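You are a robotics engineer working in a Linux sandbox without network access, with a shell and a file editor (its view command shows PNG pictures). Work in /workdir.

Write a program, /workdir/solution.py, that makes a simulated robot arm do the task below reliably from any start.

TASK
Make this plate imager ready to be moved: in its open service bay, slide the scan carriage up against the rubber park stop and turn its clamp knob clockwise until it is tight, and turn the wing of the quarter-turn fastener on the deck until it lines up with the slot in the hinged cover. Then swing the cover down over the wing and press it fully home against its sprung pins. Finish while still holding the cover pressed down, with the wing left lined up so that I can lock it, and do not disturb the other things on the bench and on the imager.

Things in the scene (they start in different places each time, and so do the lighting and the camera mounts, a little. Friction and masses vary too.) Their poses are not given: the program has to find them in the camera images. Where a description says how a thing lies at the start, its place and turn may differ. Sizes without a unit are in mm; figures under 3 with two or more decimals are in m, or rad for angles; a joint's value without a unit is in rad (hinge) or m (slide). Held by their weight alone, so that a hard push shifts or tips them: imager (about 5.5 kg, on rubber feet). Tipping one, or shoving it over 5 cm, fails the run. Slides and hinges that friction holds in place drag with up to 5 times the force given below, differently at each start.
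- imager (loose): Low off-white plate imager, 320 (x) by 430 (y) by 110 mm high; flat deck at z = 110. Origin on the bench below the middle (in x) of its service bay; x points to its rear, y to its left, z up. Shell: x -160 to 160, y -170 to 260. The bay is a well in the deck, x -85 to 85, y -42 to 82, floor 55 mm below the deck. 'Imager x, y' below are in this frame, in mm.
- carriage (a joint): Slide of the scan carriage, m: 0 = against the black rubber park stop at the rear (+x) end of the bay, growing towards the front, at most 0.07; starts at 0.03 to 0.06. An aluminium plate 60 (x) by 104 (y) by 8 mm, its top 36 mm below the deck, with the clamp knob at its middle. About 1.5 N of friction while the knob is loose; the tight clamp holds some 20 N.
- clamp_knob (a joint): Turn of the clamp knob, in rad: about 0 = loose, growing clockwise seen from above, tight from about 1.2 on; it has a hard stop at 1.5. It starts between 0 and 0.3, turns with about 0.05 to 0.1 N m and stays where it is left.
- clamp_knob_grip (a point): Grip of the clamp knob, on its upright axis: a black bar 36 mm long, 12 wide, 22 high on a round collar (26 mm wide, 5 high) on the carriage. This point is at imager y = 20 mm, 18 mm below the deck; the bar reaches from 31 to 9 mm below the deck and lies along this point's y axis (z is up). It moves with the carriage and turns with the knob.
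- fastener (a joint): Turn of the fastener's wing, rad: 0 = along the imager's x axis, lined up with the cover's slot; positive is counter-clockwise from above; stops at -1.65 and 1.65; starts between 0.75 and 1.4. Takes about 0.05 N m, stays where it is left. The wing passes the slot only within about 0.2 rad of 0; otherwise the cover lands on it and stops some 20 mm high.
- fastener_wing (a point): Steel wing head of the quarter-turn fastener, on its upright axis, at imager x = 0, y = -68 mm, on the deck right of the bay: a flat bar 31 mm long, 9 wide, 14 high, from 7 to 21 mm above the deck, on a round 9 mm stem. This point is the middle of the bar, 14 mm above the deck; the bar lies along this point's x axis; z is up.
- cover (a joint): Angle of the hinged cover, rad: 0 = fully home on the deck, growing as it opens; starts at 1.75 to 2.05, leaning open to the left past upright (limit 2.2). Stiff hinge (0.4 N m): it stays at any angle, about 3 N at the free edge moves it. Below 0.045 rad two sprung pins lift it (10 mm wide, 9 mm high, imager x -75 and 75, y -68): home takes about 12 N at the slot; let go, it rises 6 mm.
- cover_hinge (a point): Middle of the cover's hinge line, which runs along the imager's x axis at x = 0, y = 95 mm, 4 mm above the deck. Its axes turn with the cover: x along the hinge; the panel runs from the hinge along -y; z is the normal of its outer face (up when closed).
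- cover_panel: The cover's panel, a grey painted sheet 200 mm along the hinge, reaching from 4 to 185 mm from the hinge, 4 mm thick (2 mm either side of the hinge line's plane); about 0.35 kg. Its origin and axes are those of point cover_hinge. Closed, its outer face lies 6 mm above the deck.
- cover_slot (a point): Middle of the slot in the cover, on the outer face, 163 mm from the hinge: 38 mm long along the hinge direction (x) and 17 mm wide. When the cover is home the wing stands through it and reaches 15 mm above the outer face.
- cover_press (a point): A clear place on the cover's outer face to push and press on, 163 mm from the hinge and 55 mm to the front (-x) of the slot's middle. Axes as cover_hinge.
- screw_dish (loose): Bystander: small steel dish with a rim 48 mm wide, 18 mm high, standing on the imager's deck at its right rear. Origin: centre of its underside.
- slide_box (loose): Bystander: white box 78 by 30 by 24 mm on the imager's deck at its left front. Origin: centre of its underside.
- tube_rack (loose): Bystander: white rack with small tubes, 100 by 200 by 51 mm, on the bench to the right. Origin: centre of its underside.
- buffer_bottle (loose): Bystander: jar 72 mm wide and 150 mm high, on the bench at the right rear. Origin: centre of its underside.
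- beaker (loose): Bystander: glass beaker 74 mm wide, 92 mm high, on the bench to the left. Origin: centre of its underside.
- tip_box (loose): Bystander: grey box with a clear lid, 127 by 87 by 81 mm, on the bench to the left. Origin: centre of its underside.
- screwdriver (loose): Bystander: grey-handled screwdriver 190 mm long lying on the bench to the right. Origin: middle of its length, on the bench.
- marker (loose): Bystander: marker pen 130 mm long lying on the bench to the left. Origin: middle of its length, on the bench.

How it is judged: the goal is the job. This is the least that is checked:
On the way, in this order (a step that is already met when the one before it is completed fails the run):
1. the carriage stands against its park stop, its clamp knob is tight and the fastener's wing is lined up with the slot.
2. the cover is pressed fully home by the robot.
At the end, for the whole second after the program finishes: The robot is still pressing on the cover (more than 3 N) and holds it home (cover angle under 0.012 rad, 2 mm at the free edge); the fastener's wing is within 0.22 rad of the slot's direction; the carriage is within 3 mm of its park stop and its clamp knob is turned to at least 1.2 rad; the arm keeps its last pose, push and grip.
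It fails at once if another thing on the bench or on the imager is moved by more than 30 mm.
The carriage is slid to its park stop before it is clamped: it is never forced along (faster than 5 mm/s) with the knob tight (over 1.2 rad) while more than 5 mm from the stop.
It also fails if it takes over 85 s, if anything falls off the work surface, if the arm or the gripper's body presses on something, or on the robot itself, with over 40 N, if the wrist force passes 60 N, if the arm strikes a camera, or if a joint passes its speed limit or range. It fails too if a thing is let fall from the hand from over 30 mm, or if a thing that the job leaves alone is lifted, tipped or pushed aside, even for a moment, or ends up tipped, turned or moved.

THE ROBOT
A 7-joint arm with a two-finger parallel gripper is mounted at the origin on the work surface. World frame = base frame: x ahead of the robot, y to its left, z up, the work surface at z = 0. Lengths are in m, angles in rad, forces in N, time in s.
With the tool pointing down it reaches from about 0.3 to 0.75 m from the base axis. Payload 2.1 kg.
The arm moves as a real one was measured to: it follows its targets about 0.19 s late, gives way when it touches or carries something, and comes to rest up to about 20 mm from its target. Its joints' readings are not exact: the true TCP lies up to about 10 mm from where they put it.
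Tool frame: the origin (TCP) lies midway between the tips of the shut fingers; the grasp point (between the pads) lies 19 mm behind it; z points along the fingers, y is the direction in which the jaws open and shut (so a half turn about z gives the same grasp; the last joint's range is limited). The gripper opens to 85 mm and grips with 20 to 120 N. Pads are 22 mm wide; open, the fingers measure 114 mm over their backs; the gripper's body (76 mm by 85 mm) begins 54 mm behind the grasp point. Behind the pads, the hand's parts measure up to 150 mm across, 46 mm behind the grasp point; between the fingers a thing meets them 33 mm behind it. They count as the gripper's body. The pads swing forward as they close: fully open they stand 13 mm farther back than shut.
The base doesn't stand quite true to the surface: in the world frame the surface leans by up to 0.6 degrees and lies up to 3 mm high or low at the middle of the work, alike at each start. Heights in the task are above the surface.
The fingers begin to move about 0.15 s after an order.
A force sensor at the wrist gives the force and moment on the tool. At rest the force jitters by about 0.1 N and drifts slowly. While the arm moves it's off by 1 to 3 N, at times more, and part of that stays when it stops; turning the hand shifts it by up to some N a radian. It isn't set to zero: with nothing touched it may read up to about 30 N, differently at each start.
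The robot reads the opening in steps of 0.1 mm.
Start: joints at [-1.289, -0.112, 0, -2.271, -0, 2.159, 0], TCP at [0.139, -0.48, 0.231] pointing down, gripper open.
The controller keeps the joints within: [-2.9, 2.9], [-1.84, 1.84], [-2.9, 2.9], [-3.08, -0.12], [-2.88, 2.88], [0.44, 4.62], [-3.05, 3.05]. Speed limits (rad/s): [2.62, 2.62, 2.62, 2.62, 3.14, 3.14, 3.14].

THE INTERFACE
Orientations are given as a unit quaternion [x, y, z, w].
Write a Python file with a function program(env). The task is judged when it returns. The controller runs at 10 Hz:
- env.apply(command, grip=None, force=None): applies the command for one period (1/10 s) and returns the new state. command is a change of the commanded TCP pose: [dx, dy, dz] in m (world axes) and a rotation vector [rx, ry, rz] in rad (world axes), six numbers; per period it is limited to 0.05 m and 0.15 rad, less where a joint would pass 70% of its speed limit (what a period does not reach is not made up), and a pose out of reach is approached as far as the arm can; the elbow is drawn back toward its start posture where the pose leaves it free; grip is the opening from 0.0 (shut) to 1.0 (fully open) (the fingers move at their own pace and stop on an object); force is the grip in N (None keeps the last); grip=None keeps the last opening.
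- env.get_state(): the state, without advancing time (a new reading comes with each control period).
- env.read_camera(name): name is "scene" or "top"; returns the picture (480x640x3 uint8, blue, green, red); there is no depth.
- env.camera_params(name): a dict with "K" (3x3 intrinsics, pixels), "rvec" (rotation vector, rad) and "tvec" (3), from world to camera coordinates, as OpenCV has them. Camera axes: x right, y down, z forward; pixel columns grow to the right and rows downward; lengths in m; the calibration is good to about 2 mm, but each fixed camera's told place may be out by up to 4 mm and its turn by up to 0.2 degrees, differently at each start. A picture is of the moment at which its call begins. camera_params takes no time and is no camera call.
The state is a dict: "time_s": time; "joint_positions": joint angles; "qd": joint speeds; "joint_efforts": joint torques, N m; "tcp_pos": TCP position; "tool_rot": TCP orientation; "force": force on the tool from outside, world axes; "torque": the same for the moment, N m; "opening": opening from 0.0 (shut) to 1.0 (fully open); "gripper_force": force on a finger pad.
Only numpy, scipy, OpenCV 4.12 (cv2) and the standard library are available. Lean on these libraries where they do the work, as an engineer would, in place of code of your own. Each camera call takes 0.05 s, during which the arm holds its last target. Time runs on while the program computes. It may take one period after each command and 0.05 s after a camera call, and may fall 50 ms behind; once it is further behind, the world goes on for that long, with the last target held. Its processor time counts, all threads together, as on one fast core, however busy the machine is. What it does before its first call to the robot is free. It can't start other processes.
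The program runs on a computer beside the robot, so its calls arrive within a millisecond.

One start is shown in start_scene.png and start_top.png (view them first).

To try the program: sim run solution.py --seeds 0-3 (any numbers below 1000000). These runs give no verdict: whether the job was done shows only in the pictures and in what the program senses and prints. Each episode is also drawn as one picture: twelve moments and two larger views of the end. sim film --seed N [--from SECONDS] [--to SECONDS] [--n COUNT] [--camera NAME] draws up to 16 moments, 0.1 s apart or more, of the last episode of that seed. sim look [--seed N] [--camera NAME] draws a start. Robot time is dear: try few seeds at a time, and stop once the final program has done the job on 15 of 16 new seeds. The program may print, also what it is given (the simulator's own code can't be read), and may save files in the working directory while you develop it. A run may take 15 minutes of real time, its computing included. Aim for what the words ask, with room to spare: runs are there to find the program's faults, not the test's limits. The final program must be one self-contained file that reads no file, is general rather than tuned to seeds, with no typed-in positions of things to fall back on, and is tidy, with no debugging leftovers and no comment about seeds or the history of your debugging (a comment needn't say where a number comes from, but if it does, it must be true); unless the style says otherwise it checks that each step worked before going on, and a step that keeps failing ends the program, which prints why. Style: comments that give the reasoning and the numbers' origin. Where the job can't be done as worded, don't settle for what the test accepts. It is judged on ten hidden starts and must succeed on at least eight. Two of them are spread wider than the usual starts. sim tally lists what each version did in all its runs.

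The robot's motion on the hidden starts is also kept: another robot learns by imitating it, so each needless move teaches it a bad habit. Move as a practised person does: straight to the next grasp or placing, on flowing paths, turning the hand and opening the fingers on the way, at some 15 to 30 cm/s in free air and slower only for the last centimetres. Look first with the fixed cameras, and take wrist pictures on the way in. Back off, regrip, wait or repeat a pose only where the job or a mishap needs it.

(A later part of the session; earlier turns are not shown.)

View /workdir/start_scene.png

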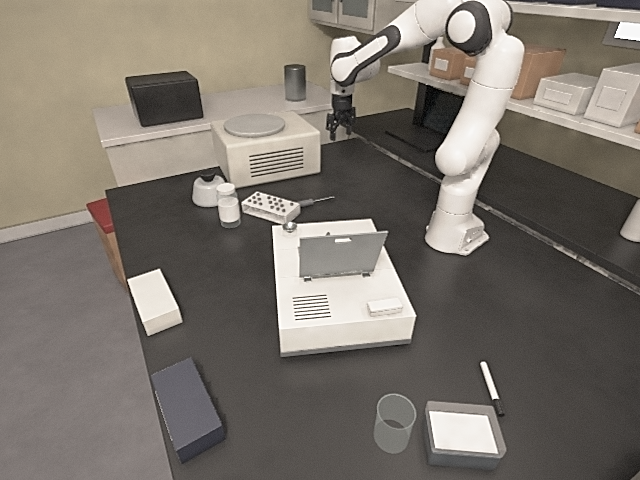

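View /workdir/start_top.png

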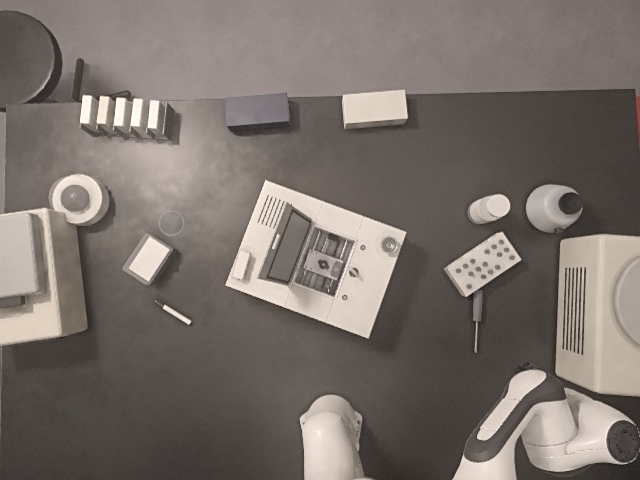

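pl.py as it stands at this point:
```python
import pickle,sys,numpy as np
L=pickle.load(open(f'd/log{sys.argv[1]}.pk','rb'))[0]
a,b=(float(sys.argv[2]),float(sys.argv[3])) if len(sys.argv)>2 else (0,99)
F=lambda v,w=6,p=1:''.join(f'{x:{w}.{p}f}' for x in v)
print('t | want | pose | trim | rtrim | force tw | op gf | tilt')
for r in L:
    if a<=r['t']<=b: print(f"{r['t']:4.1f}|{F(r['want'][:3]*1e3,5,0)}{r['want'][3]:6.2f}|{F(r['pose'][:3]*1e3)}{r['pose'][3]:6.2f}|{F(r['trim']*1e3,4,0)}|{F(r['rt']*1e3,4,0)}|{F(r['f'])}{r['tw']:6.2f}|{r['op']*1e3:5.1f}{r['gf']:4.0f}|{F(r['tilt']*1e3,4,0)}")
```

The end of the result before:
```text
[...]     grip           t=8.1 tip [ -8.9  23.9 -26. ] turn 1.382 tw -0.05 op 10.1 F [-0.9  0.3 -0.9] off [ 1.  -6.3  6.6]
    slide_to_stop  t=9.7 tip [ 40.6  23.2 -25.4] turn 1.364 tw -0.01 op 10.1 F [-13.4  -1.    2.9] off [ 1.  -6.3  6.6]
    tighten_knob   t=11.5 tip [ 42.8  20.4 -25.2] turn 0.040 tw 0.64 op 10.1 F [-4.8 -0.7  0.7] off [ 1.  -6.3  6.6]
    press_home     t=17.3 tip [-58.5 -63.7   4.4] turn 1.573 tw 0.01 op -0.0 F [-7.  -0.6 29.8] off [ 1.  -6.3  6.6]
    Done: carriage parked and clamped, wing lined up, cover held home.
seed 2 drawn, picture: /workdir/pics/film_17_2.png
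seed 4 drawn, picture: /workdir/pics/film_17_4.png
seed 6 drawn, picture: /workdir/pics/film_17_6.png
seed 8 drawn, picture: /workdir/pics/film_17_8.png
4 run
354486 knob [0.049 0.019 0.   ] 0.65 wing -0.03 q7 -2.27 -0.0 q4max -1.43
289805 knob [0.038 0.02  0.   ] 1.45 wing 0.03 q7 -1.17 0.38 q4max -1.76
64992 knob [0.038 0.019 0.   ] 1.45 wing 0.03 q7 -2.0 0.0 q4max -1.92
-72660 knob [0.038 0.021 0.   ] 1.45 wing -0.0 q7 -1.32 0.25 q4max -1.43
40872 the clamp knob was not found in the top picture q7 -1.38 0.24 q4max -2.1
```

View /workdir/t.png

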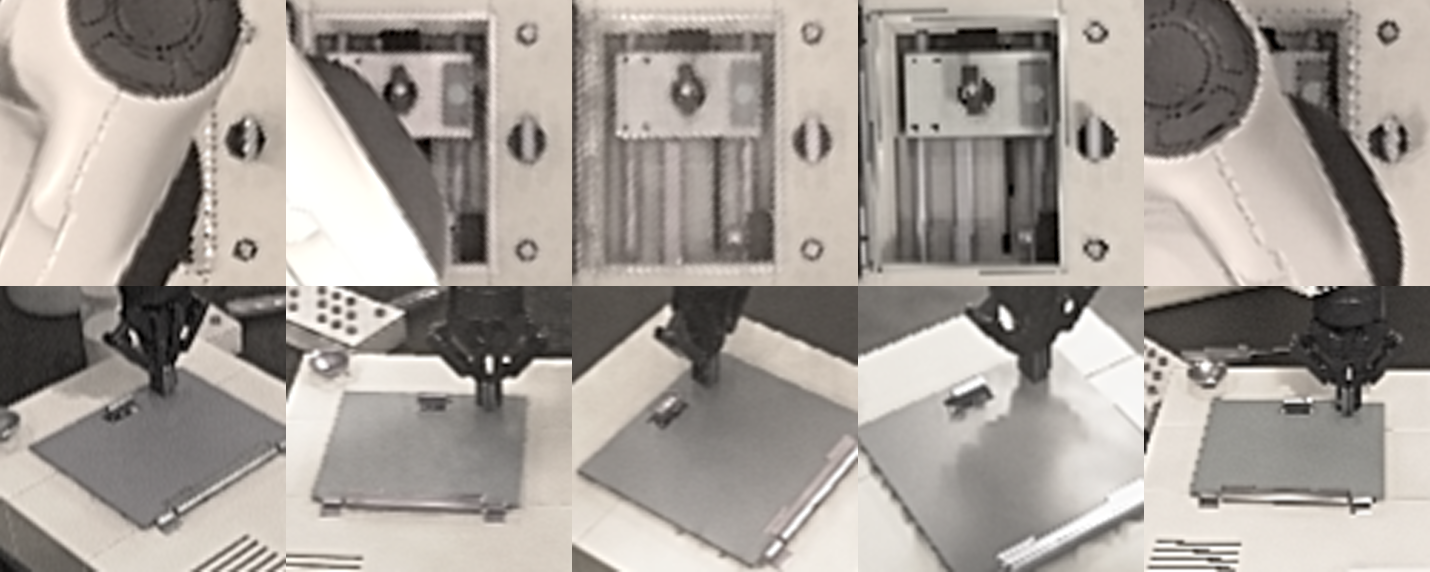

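```bash
cd /workdir; python3 pl.py 40872 2.2 99 | cut -c1-140
```

```bash
cd /workdir; sim film --seed 4 --from 8 --to 17 --n 16 --camera scene; sim tally
```

```text
t | want | pose | trim | rtrim | force tw | op gf | tilt
 2.2|   -8 -106   68  0.69| -20.8-146.7  89.3  0.53|   0  -2  -1|   6 -19   6|  -1.4   1.9  -0.3 -0.05| 50.0   0|  16 -10
 2.3|   -5  -90   58  0.75| -17.0-126.7  79.5  0.61|   1  -2  -2|   8 -15   6|  -0.6   1.6  -0.4 -0.05| 50.0   0|  16  -7
 2.4|   -2  -78   47  0.80| -14.1-107.7  67.4  0.68|   2  -1  -2|  10 -11   7|  -2.1   2.0   1.0 -0.05| 50.0   0|  14  -3
 2.5|   -1  -71   35  0.83| -11.7 -91.1  55.0  0.74|   4  -1  -2|  11  -8   9|  -0.7   0.8   0.6 -0.04| 50.0   0|   9   3
 2.6|   -0  -68   25  0.84|  -8.8 -78.6  43.7  0.78|   6  -1  -2|  10  -5  12|  -0.7   1.2   0.0 -0.05| 50.0   0|   3  10
 2.7|    0  -68   20  0.84|  -5.4 -71.3  33.9  0.81|   7  -0  -1|   7  -5  17|  -0.6   2.5  -1.0 -0.05| 50.0   0|  -2  12
 2.8|    0  -68   20  0.84|  -2.3 -68.1  25.7  0.83|   8  -0  -5|   4  -5  21|  -0.9  -2.1  -0.1  0.00| 50.0   0|  -7  12
 2.9|    0  -68   20  0.84|   0.1 -67.3  19.4  0.84|   9  -0  -9|   1  -7  24|  -0.3  -0.4   0.7 -0.01| 50.0   0|  -9  11
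 3.0|    0  -68   20  0.84|   1.3 -67.8  14.2  0.84|   9  -1 -13|  -2  -9  25|   0.5  -1.1   0.6  0.00| 50.0   0| -10   9
 3.1|    0  -68   20  0.84|   2.1 -68.3  10.4  0.85|   9  -1 -16|  -4 -12  25|   0.1  -0.7   0.5 -0.01| 50.0   0| -10   7
 3.2|    0  -68   20  0.84|   3.0 -68.4   7.6  0.85|   8  -1 -20|  -5 -14  24|   0.4  -0.8   0.5 -0.01| 50.0   0|  -8   5
 3.3|    0  -68   20  0.84|   3.9 -68.0   5.1  0.85|   7  -1 -24|  -7 -16  21|   0.4  -0.4   0.7 -0.00| 50.0   0|  -6   4
 3.4|    0  -68   20  0.84|   4.2 -67.9   3.6  0.86|   6  -0 -28|  -8 -18  18|  -4.9  -1.5   9.9 -0.10| 50.0   5|  -4   3
 3.5|    0  -68   11  0.84|   4.1 -68.0   3.6  0.86|   0   0   5|  -1  -1   0|  -3.9  -0.6   8.6 -0.08| 50.0   4|  -3   1
 3.6|    0  -68   11  0.84|   4.4 -68.1   4.3  0.86|   0   0   5|  -1  -2  -1|  -0.1  -0.4  -0.1  0.01| 50.0   0|  -1   1
 3.7|    0  -68   11  0.84|   5.3 -68.6   6.1  0.86|  -0   0   5|  -1  -2  -1|  -0.3  -0.5   0.6 -0.00| 50.0   0|   3   1
 3.8|    0  -68   11  0.84|   6.2 -68.9   8.0  0.86|  -0  -0   6|  -1  -1  -6|  -0.4   0.0   0.6  0.00| 50.0   0|   7   0
 3.9|    0  -68   11  0.84|   6.3 -69.2   9.4  0.86|  -0  -0   7|  -1   1 -10|  -0.3   0.3   0.4  0.00| 44.1   0|   8   0
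 4.0|    0  -68   11  0.84|   6.0 -69.5  10.8  0.85|  -1  -0   7|  -1   3 -15|   0.1  -0.0  -0.1  0.00| 29.4   0|   8  -1
 4.1|    0  -68   11  0.84|   5.7 -69.6  11.6  0.85|  -0  -0   7|  -1   4 -18|  -0.2  -0.3   0.4  0.00| 14.4   0|   7  -1
 4.2|    0  -68   11  0.84|   5.3 -69.5  11.9  0.85|  -1  -0   7|  -1   6 -21|   2.9   1.0  -2.6  0.10|  6.9  72|   6  -1
 4.3|    0  -68   11  0.82|   5.3 -69.5  11.9  0.85|   1   0   5|  -1   8 -23|   3.1   0.6  -3.4  0.11|  6.9  72|   6  -1
 4.4|    0  -68   11  0.78|   5.3 -69.6  11.9  0.84|   2   1   4|  -0   9 -25|   3.5   0.3  -3.8  0.11|  6.9  72|   6  -1
 4.5|    0  -68   11  0.70|   5.4 -69.7  11.9  0.81|   4   1   2|  -0  11 -24|   3.7   0.2  -2.9  0.13|  6.9  72|   6  -1
 4.6|    0  -68   11  0.60|   5.7 -69.9  11.9  0.76|   6   1   0|   0  12 -20|   2.8  -0.6  -0.7  0.12|  6.9  72|   6  -1
 4.7|    0  -68   11  0.48|   6.1 -70.2  11.9  0.68|   7   1   0|   0  14 -15|   1.6  -0.4   1.1  0.13|  6.9  72|   6  -1
 4.8|    0  -68   11  0.36|   6.5 -70.7  11.9  0.58|   8   0   1|   0  16  -9|   0.1  -0.1   1.0  0.12|  6.9  72|   6  -1
 4.9|    0  -68   11  0.24|   6.9 -71.3  11.9  0.47|   8   0   1|   1  17  -4|  -0.5  -2.1   0.8  0.13|  6.9  72|   7  -0
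 5.0|    0  -68   11  0.14|   7.2 -72.0  11.9  0.36|   8  -1   1|   1  19  -3|   0.1  -1.9   0.1  0.15|  6.9  72|   6  -0
 5.1|    0  -68   11  0.06|   7.4 -72.6  11.9  0.25|   8  -2   2|   1  20  -3|   1.0  -2.2   0.1  0.14|  6.9  72|   6  -0
 5.2|    0  -68   11  0.02|   7.6 -73.2  11.9  0.16|   9  -3   2|   1  22  -6|   0.5  -1.1  -0.1  0.15|  6.9  72|   5  -0
 5.3|    0  -68   11  0.00|   7.6 -73.7  11.9  0.09|   9  -3   2|   1  23 -12|   0.3  -0.3   0.2  0.14|  6.9  72|   3  -1
 5.4|    0  -68   11  0.00|   7.7 -74.0  11.9  0.05|   9  -3   2|   1  24 -20|  -0.5  -0.2   0.7  0.13|  6.9  72|   2  -1
 5.5|    0  -68   11  0.00|   7.7 -74.2  11.9  0.02|   9  -4   2|   1  24 -28|  -0.7  -0.7   0.6  0.14|  6.9  72|   1  -1
 5.6|    8  -74   12  0.02|   7.7 -74.3  11.9  0.01|   0   0   0|   0   0   0|  -0.3  -0.2   0.8  0.13|  6.9  72|  -0  -1
 5.7|    8  -74   14  0.02|   7.5 -74.3  11.5  0.01|   0   0   0|   0   0   3|   0.8  -0.2   0.3  0.04| 12.8   0|  -1  -1
 5.8|    8  -73   21  0.04|   7.4 -74.1  11.5  0.01|   0   0   0|   1  -0   6|   0.3  -0.3   0.1  0.03| 27.6   0|  -1  -1
 5.9|    7  -71   30  0.08|   7.6 -73.7  11.8  0.02|   0   0   0|   1  -0   9|   0.2  -1.0   0.2  0.03| 42.5   0|  -0  -1
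 6.0|    6  -66   37  0.15|   8.9 -72.5  14.4  0.04|   0  -0   1|   1  -0  11|   0.1  -0.3   0.1  0.03| 49.9   0|   4  -1
 6.1|    5  -59   42  0.26|   9.5 -70.0  20.3  0.10|  -0  -0   3|   1   1   8|   0.5  -0.5  -0.0  0.03| 50.0   0|   6  -1
 6.2|    3  -52   46  0.37|   9.1 -65.7  29.1  0.18|  -1  -0   5|   2   2   3|   0.3  -0.7  -0.1  0.03| 50.0   0|   6  -3
 6.3|    2  -45   47  0.48|   7.7 -59.8  38.8  0.27|  -2  -0   7|   2   4  -2|  -0.1   0.1   0.1  0.03| 50.0   0|   6  -4
 6.4|    1  -37   48  0.59|   5.5 -52.8  47.1  0.37|  -2  -0   8|   3   5  -5|   0.7  -0.3   0.2  0.01| 50.0   0|   8  -5
 6.5|   -1  -30   49  0.70|   3.2 -45.2  52.1  0.48|  -3   0   7|   5   7  -6|   1.5  -0.2   0.0  0.02| 50.0   0|  10  -5
 6.6|   -2  -23   48  0.81|   1.3 -37.2  53.4  0.58|  -3   0   6|   6  10  -6|   0.4  -1.2   0.1  0.02| 50.0   0|  11  -4
 6.7|   -3  -16   47  0.92|  -0.5 -29.7  53.2  0.69|  -3   0   5|   7  12  -5|   0.1   1.6  -0.4  0.02| 50.0   0|   9  -2
 6.8|   -5   -9   43  1.03|  -2.5 -22.9  52.2  0.80|  -3   0   4|   7  15  -3|   0.9   1.1   0.9 -0.00| 50.0   0|   7  -1
 6.9|   -6   -2   38  1.13|  -5.1 -16.5  49.8  0.91|  -3   0   3|   7  16  -2|   0.3  -0.0   2.1 -0.00| 50.0   0|   2  -0
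 7.0|   -7    5   30  1.23|  -8.2 -10.5  45.8  1.02|  -3   0   2|   7  17  -0|  -0.5   1.0   0.2  0.00| 50.0   0|  -7  -1
 7.1|   -8    9   19  1.30| -12.0  -4.7  40.1  1.12|  -2   1   2|   8  15   1|   0.5   0.7   0.7 -0.01| 50.0   0| -18  -3
 7.2|   -9   12    6  1.35| -13.2   1.5  32.6  1.21|  -0   1   1|   8  11   3|  -0.7   0.2   0.8 -0.02| 50.0   0| -22  -3
 7.3|   -9   13   -6  1.37| -12.0   7.4  22.6  1.28|   1   2   0|   9   5   7|  -1.6  -0.5   0.4 -0.01| 50.0   0| -20  -1
 7.4|   -9   14  -13  1.37|  -9.9  12.1  10.2  1.33|   2   2  -1|  10   0  12|  -0.1  -1.4   0.0 -0.02| 50.0   0| -17   2
 7.5|   -9   14  -15  1.37|  -8.6  14.8  -3.1  1.35|   2   2  -2|   9  -4  18|   0.1   0.8   0.7 -0.01| 50.0   0| -16   5
 7.6|   -9   14  -15  1.37|  -8.5  15.8 -14.1  1.36|   2   2  -2|   8  -8  22|  -0.1  -0.3  -0.2 -0.01| 50.0   0| -17   6
 7.7|   -9   14  -15  1.37|  -9.1  15.9 -20.4  1.37|   2   2  -2|   6 -13  24|  -0.4  -0.3  -1.2  0.00| 50.0   0| -18   7
 7.8|   -9   14  -15  1.37|  -9.2  16.1 -21.6  1.37|   2   2  -1|   5 -17  24|  -0.5  -0.3   0.4 -0.00| 44.1   0| -17   8
 7.9|   -9   14  -15  1.37|  -8.7  17.0 -21.1  1.38|   2   2   1|   3 -22  24|  -0.6  -0.1   0.3 -0.01| 29.4   0| -15   8
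 8.0|   -9   14  -15  1.37|  -8.2  17.6 -19.8  1.38|   2   2   2|   1 -25  23|   1.1  -0.8  -1.6 -0.04| 14.4   2| -12   7
 8.1|   -9   14  -15  1.37|  -7.9  17.6 -19.4  1.38|   2   1   3|  -1 -28  21|  -0.9   0.3  -0.9 -0.05| 10.1  70|  -8   6
 8.2|   -9   14  -15  1.37|  -7.9  17.6 -19.3  1.38|   8   2   3|  -3 -30  18|  -1.1   0.4  -2.3 -0.06| 10.1  70|  -7   5
 8.3|   -9   14  -15  1.37|  -7.8  17.5 -19.3  1.39|  13   2   2|  -4 -32  14|  -2.3   1.1  -1.7 -0.07| 10.1  70|  -7   3
 8.4|   -9   14  -15  1.37|  -7.7  17.5 -19.3  1.39|  19   2   1|  -5 -34  10|  -2.9   1.4  -1.3 -0.07| 10.1  70|  -6   3
 8.5|   -9   14  -15  1.37|  -7.4  17.5 -19.3  1.39|  24   3   0|  -5 -35   6|  -2.9   1.8  -2.1 -0.07| 10.1  70|  -5   3
 8.6|   -9   14  -15  1.37|  -5.9  17.5 -19.3  1.39|  30   4  -1|  -6 -36   2|  -3.3   1.4  -2.6 -0.07| 10.1  70|  -3   3
 8.7|   -9   14  -15  1.37|  -2.4  17.5 -19.2  1.39|  35   5  -2|  -7 -37  -3|  -2.6   1.5  -2.5 -0.03| 10.1  70|  -1   2
 8.8|   -9   14  -15  1.37|   3.0  17.4 -19.2  1.39|  41   5  -3|  -7 -37  -7|  -3.3   0.1  -0.4  0.04| 10.1  70|   3   2
 8.9|   -9   14  -15  1.37|   9.4  17.4 -19.2  1.38|  46   5  -4|  -8 -37 -10|  -3.6   0.3   0.4  0.05| 10.1  70|   7   2
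 9.0|   -9   14  -15  1.37|  16.2  17.3 -19.1  1.38|  52   5  -3|  -8 -35 -13|  -3.4  -0.9   1.1  0.03| 10.1  70|  12   3
 9.1|   -9   14  -15  1.37|  23.0  17.2 -19.0  1.37|  57   5  -3|  -9 -32 -15|  -2.7  -0.8   1.5  0.04| 10.1  70|  16   4
 9.2|   -9   14  -15  1.37|  29.7  17.2 -18.9  1.37|  63   5  -2| -10 -28 -16|  -2.6  -0.3   0.5  0.03| 10.1  70|  21   5
 9.3|   -9   14  -15  1.37|  35.7  17.1 -18.8  1.37|  68   5  -2| -11 -23 -16|  -2.9  -0.1   1.2  0.04| 10.1  70|  21   5
 9.4|   -9   14  -15  1.37|  40.9  17.0 -18.8  1.36|  74   4  -1| -12 -17 -15|  -3.4  -0.2   1.4  0.04| 10.1  70|  18   4
 9.5|   -9   14  -15  1.37|  41.3  16.9 -18.8  1.36|  79   4  -1| -13 -13 -13|  -9.8  -0.9   4.2 -0.00| 10.1  70|   1  -2
 9.6|   -9   14  -15  1.37|  41.5  16.9 -18.8  1.36|  83   4   1| -13 -13 -11| -11.6  -1.3   3.2  0.00| 10.1  70| -12  -6
 9.7|   -9   14  -15  1.37|  41.6  16.8 -18.8  1.36|  86   3   3| -11 -16 -10| -13.4  -1.0   2.9 -0.01| 10.1  70| -23  -9
 9.8|   -9   14  -15  1.36|  41.7  16.8 -18.8  1.36|  82   3   5|  -9 -21  -8| -14.8  -0.7   2.9 -0.03| 10.1  71| -30 -11
 9.9|   -9   14  -15  1.31|  41.7  16.7 -18.8  1.36|  77   2   6|  -6 -29  -6| -15.1  -0.3   2.7 -0.03| 10.1  71| -31 -11
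10.0|   -9   14  -15  1.23|  41.7  16.7 -18.8  1.35|  72   2   7|  -3 -36  -4| -14.7   0.4   2.8 -0.02| 10.1  71| -31 -12
10.1|   -9   14  -15  1.12|  41.7  16.7 -18.8  1.30|  67   2   9|  -0 -44  -2| -10.4   0.2   0.7 -0.01| 10.1  71| -30 -13
10.2|   -9   14  -15  1.00|  41.8  16.7 -18.8  1.22|  65   3   9|   3 -52   0|  -9.4  -0.4   0.6  0.00| 10.1  70| -26 -13
10.3|   -9   14  -15  0.88|  42.0  16.6 -18.8  1.12|  63   2   9|   6 -58   3|  -6.9  -0.0  -1.0  0.02| 10.1  70| -15 -12
10.4|   -9   14  -15  0.75|  42.3  16.5 -18.8  1.01|  62   2   9|   9 -62   3|  -6.4  -0.0  -1.1  0.05| 10.1  70|  -3 -10
10.5|   -9   14  -15  0.63|  42.5  16.3 -18.7  0.89|  61   2   8|  12 -63   1|  -5.2   1.1  -1.5  0.05| 10.1  70|   7  -8
10.6|   -9   14  -15  0.51|  42.8  16.1 -18.7  0.77|  61   3   8|  14 -61  -3|  -4.3   0.8  -1.9  0.07| 10.1  70|  13  -5
10.7|   -9   14  -15  0.39|  43.0  15.9 -18.7  0.64|  61   3   7|  15 -57  -6|  -4.5   1.0  -1.0  0.06| 10.1  70|  16  -3
10.8|   -9   14  -15  0.27|  43.3  15.5 -18.6  0.52|  61   4   6|  16 -53 -10|  -3.0  -0.3  -2.3  0.09| 10.1  69|  16  -2
10.9|   -9   14  -15  0.17|  43.4  15.2 -18.6  0.40|  62   4   5|  16 -49 -12|  -1.9   0.1  -3.2  0.12| 10.1  69|  16  -1
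11.0|   -9   14  -15  0.10|  43.5  14.9 -18.5  0.28|  64   4   3|  16 -45 -14|  -2.0   0.2  -3.8  0.13| 10.1  69|  16   0
11.1|   -9   14  -15  0.07|  43.6  14.6 -18.6  0.19|  65   4   2|  16 -41 -19|  -2.5   0.3  -2.7  0.16| 10.1  69|  16   1
11.2|   -9   14  -15  0.05|  43.7  14.4 -18.6  0.13|  67   4   0|  16 -37 -25|  -2.4   0.1  -1.3  0.17| 10.1  70|  15   3
11.3|   -9   14  -15  0.03|  43.7  14.2 -18.6  0.09|  68   4  -0|  15 -33 -32|  -3.5  -0.5  -0.6  0.19| 10.1  70|  15   4
11.4|   -9   14  -15  0.02|  43.8  14.1 -18.6  0.06|  69   4  -1|  14 -30 -36|  -3.9   0.2   0.6  0.22| 10.1  70|  14   6
11.5|   -9   14  -15 -0.00|  43.8  14.1 -18.6  0.04|  69   4  -0|  13 -26 -38|  -4.8  -0.7   0.7  0.64| 10.1  70|  14   6
11.6|   44   14  -19  0.04|  43.9  14.1 -18.6  0.03|   0   0   0|  -1   4  -0|  -5.4  -0.9   1.7  0.86| 10.1  71|  14   6
11.7|   44   14  -15  0.04|  43.1  13.9 -19.1  0.03|  -0  -0   0|  -3   7   3|   0.9  -0.3   0.5  0.05| 16.0   0|  12   5
11.8|   44   14   -9  0.05|  42.8  13.9 -19.1  0.03|   0   0   0|  -4  10   5|   0.6  -0.2   0.3  0.04| 29.5   0|  10   4
11.9|   43   15    3  0.07|  42.9  14.0 -17.9  0.03|   0   0   0|  -5  13   7|   0.4   0.0   0.2  0.05| 30.0   0|   6   3
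12.0|   41   16   17  0.12|  44.0  14.7 -14.1  0.04|   1   0   1|  -6  14  10|   0.5  -0.2  -0.8  0.05| 30.0   0|  -1   2
12.1|   39   18   34  0.19|  45.1  16.1  -5.5  0.07|   1   0   2|  -6  14  11|   1.4   0.2  -1.9  0.04| 30.0   0|  -7  -0
12.2|   36   20   49  0.27|  45.2  18.5   9.0  0.13|  -0  -0   4|  -6  12   9|   3.2   0.0  -0.3  0.05| 30.0   0| -11  -1
12.3|   33   22   64  0.35|  43.6  21.5  28.0  0.19|  -1  -1   7|  -6  10   7|   0.3   0.8   0.3  0.03| 24.1   0| -11   0
12.4|   30   25   78  0.44|  40.2  23.9  48.6  0.27|  -2  -2   8|  -6   7   5|  -0.8   1.1   1.1  0.02|  9.3   0|  -9   3
12.5|   27   27   91  0.53|  35.6  25.6  68.0  0.35|  -3  -3   8|  -7   4   4|   1.1  -1.0  -0.3  0.02|  0.0   0|  -5   5
12.6|   24   29  104  0.63|  31.4  26.7  84.6  0.44|  -4  -4   7|  -8   3   3|   0.1  -1.5   1.3 -0.00|  0.0   0|  -1   7
12.7|   20   32  116  0.72|  27.4  27.6  97.3  0.53|  -4  -4   5| -10   3   4|   1.1   0.5   1.4  0.00|  0.0   0|   1   7
12.8|   17   34  128  0.82|  23.6  28.7 106.7  0.62|  -4  -4   4| -12   3   5|  -1.1   1.5   0.5 -0.01|  0.0   0|   2   7
12.9|   14   37  140  0.91|  19.4  30.2 114.4  0.72|  -4  -4   3| -13   4   6|  -1.7  -0.3  -0.9 -0.01|  0.0   0|   1   6
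13.0|   10   40  152  1.01|  15.1  32.3 123.1  0.81|  -4  -4   4| -15   4   7|  -1.3  -0.2  -0.1  0.00|  0.0   0|  -2   4
13.1|    6   44  164  1.11|  11.4  35.7 134.8  0.91|  -4  -3   5| -16   3   8|  -0.2   0.6   0.2 -0.01|  0.0   0|  -5   2
13.2|    2   49  176  1.20|   8.1  40.2 149.1  1.01|  -3  -3   6| -16   2  10|   0.0  -0.2  -1.2 -0.01|  0.0   0|  -6   2
13.3|   -3   55  187  1.29|   4.9  45.2 164.4  1.10|  -3  -3   7| -17   1  10|  -0.7   1.4  -0.6 -0.01|  0.0   0|  -5   2
13.4|   -8   62  198  1.38|   1.1  50.5 178.6  1.20|  -3  -3   7| -17  -0  11|  -0.2  -0.7   0.4 -0.01|  0.0   0|  -3   2
13.5|  -14   72  209  1.46|  -3.5  56.3 190.4  1.29|  -2  -4   6| -18  -1  11|  -0.1   0.3  -0.0 -0.02|  0.0   0|  -1   3
13.6|  -20   83  216  1.53|  -9.0  63.3 199.9  1.38|  -2  -4   5| -19  -1  12|   0.3  -2.3   1.2 -0.01|  0.0   0|  -0   2
13.7|  -26   95  220  1.56| -15.0  72.3 207.7  1.45|  -2  -4   5| -19  -1  13|  -0.9  -1.0  -0.6 -0.01|  0.0   0|   0   1
13.8|  -32  108  222  1.57| -21.2  83.2 213.9  1.51|  -2  -4   5| -20  -1  16|   0.1  -1.1  -0.3 -0.02|  0.0   0|   1  -1
13.9|  -39  125  221  1.57| -27.2  95.4 218.4  1.54|  -2  -4   6| -19  -1  20|  -0.5   0.6   0.8 -0.01|  0.0   0|   3  -3
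14.0|  -46  142  218  1.57| -33.5 108.7 221.4  1.57|  -1  -4   6| -19  -0  24|  -0.4  -0.7  -0.1 -0.01|  0.0   0|   6  -4
14.2|  -51  153  212  1.57| -44.4 128.7 222.5  1.60|  -1  -4   7| -18   1  24|  -0.4   1.0   0.6 -0.01|  0.0   0|  10  -7
14.3|  -53  159  204  1.57| -50.5 138.1 220.6  1.61|   1  -5   6| -16   4  16|  -1.3   0.5  -0.0 -0.01|  0.0   0|   8 -11
14.4|  -54  161  194  1.57| -54.6 144.0 216.0  1.61|   2  -5   5| -13   6   6|  -0.1   0.6  -0.2 -0.00|  0.0   0|   1 -16
14.5|  -54  159  181  1.57| -55.6 147.6 208.9  1.60|   3  -2   4|  -9   6  -4|  -1.1  -0.4   0.4 -0.02|  0.0   0|  -8 -21
14.6|  -54  154  171  1.57| -52.9 152.0 198.9  1.60|   4   1   3|  -4   4 -12|  -1.6   0.3   0.6 -0.02|  0.0   0| -10 -21
14.7|  -54  145  166  1.57| -50.2 155.2 185.5  1.59|   3   3   2|   2   2 -18|  -0.4   1.5   0.5 -0.01|  0.0   0| -12 -19
14.8|  -54  132  164  1.57| -49.6 155.2 172.2  1.58|   2   4   1|   6  -2 -22|  -1.0   1.2  -0.1 -0.00|  0.0   0| -15 -19
14.9|  -54  114  164  1.57| -50.3 149.8 162.4  1.57|   1   4   0|  11  -5 -25|  -0.6   1.1  -1.1 -0.01|  0.0   0| -19 -19
15.0|  -54   92  164  1.57| -50.3 138.2 156.9  1.56|   0   3   1|  16 -10 -26|  -2.4   6.5   4.3 -0.11| -0.0   4| -23 -19
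15.1|  -54   71  162  1.57| -50.2 126.1 159.2  1.55|  -1   1   3|  21 -16 -22|   0.1   6.9  -2.4 -0.06|  0.0   3| -19  -6
15.2|  -54   50  157  1.57| -50.2 106.1 160.9  1.55|  -2  -2   4|  22 -21 -16|  -1.4   7.7  -4.8 -0.03|  0.0   3| -16   1
15.3|  -54   29  149  1.57| -50.4  81.6 160.0  1.55|  -2  -5   5|  22 -25 -10|  -1.5   7.6  -4.4 -0.06| -0.0   3| -14  10
15.4|  -54   10  138  1.57| -50.7  56.3 155.3  1.55|  -3  -8   6|  20 -28  -4|  -0.7   9.0  -3.7 -0.05|  0.0   3| -10  23
15.5|  -54   -7  125  1.57| -51.4  33.1 148.0  1.55|  -4 -10   6|  14 -31   2|   0.9   6.4  -2.1 -0.05|  0.0   3|  -5  34
15.6|  -54  -23  110  1.57| -52.3  12.6 139.1  1.55|  -5 -11   6|   5 -32   7|   0.8   7.6  -0.8 -0.04|  0.0   3|   2  38
15.7|  -54  -37   93  1.57| -53.1  -4.7 128.5  1.56|  -5 -11   6|  -4 -31  11|   1.4   8.8  -0.6 -0.01|  0.0   3|  11  34
15.8|  -54  -49   75  1.57| -53.7 -19.5 115.5  1.56|  -5 -12   5| -12 -29  14|   2.0   8.1   1.3  0.01| -0.0   3|  19  27
15.9|  -54  -57   56  1.57| -54.4 -33.0 100.8  1.57|  -6 -13   4| -19 -24  16|   1.6   7.2   2.3  0.02| -0.0   3|  27  20
16.0|  -54  -63   41  1.57| -55.3 -45.3  84.3  1.57|  -5 -14   2| -24 -17  17|   3.0   6.6   2.2  0.03| -0.0   2|  33  14
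16.1|  -54  -66   30  1.57| -56.2 -55.5  66.5  1.57|  -5 -14  -1| -28  -9  17|   1.2   5.8   2.4  0.03| -0.0   2|  33   8
16.2|  -54  -68   24  1.57| -56.8 -62.8  49.6  1.57|  -5 -15  -3| -30  -1  16|   0.7   4.4   2.2  0.02| -0.0   2|  26   1
16.3|  -54  -68   24  1.57| -57.2 -67.1  35.6  1.57|  -4 -13  -9| -30   6  16|   1.0   4.5   2.8  0.01| -0.0   2|  15  -5
16.4|  -54  -68   24  1.57| -57.6 -69.3  25.6  1.57|  -4 -11 -14| -29  10  15|   2.7   3.6   3.3  0.02|  0.0   2|   5 -10
16.5|  -54  -68   24  1.57| -57.6 -69.7  20.1  1.57|  -2  -9 -20| -26  11  15|   2.3   2.7   3.1  0.02|  0.0   2|   0 -13
16.6|  -54  -68   24  1.57| -57.5 -69.9  16.9  1.57|  -1  -7 -25| -23  11  14|  -0.1   2.0   8.0 -0.01|  0.0   4|  -2 -15
16.7|  -54  -68   24  1.57| -57.4 -69.9  15.4  1.57|  -1  -6 -31| -19  10  13|  -2.1   1.8  10.1 -0.03|  0.0   5|  -3 -17
16.8|  -54  -68   24  1.57| -57.3 -69.9  13.9  1.58|  -2  -6 -36| -15   9  12|  -3.5   0.8  12.1 -0.04| -0.0   6|  -4 -18
16.9|  -54  -68   24  1.57| -57.2 -70.0  12.0  1.58|  -4  -5 -42| -11   9  11|  -4.9  -0.1  15.6 -0.03| -0.0   8|  -5 -17
17.0|  -54  -68   24  1.57| -57.1 -70.0  11.1  1.58|  -7  -5 -47|  -6   7  10|  -8.5  -0.7  25.4 -0.03| -0.0  13|  -6 -13
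17.1|  -54  -68   24  1.57| -57.1 -70.0  11.0  1.57| -11  -6 -50|  -3   6   9| -10.1  -1.0  30.3 -0.02| -0.0  15|  -6  -9
17.2|  -54  -68   24  1.57| -57.2 -70.1  11.0  1.57| -16  -6 -49|  -1   4   8|  -9.6  -1.5  31.2  0.00| -0.0  16|  -3  -5
17.3|  -54  -68   24  1.57| -57.4 -70.1  11.0  1.57| -21  -7 -49|   0   4   7|  -7.0  -0.6  29.8  0.01| -0.0  15|   5  -1
```

```text
picture: /workdir/pics/part_0_4.png
version 1, grab.py: 2 runs, on seeds 0-1; peak wrist force 0 N, highest fall 0 mm, largest shift of a thing to be left alone 0 mm
version 2, grab.py: 8 runs, on seeds 2-9; peak wrist force 0 N, highest fall 0 mm, largest shift of a thing to be left alone 0 mm
version 3, ident.py: 1 runs, on seeds 3; peak wrist force 1 N, highest fall 0 mm, largest shift of a thing to be left alone 0 mm
version 4, dev.py: 1 runs, on seeds 3; peak wrist force 30 N, highest fall 0 mm, largest shift of a thing to be left alone 0 mm
version 5, dev.py: 5 runs, on seeds 2,4,6,8-9; peak wrist force 32 N, highest fall 0 mm, largest shift of a thing to be left alone 1 mm
The program as it stands hasn't run.
```

View /workdir/pics/part_0_4.png

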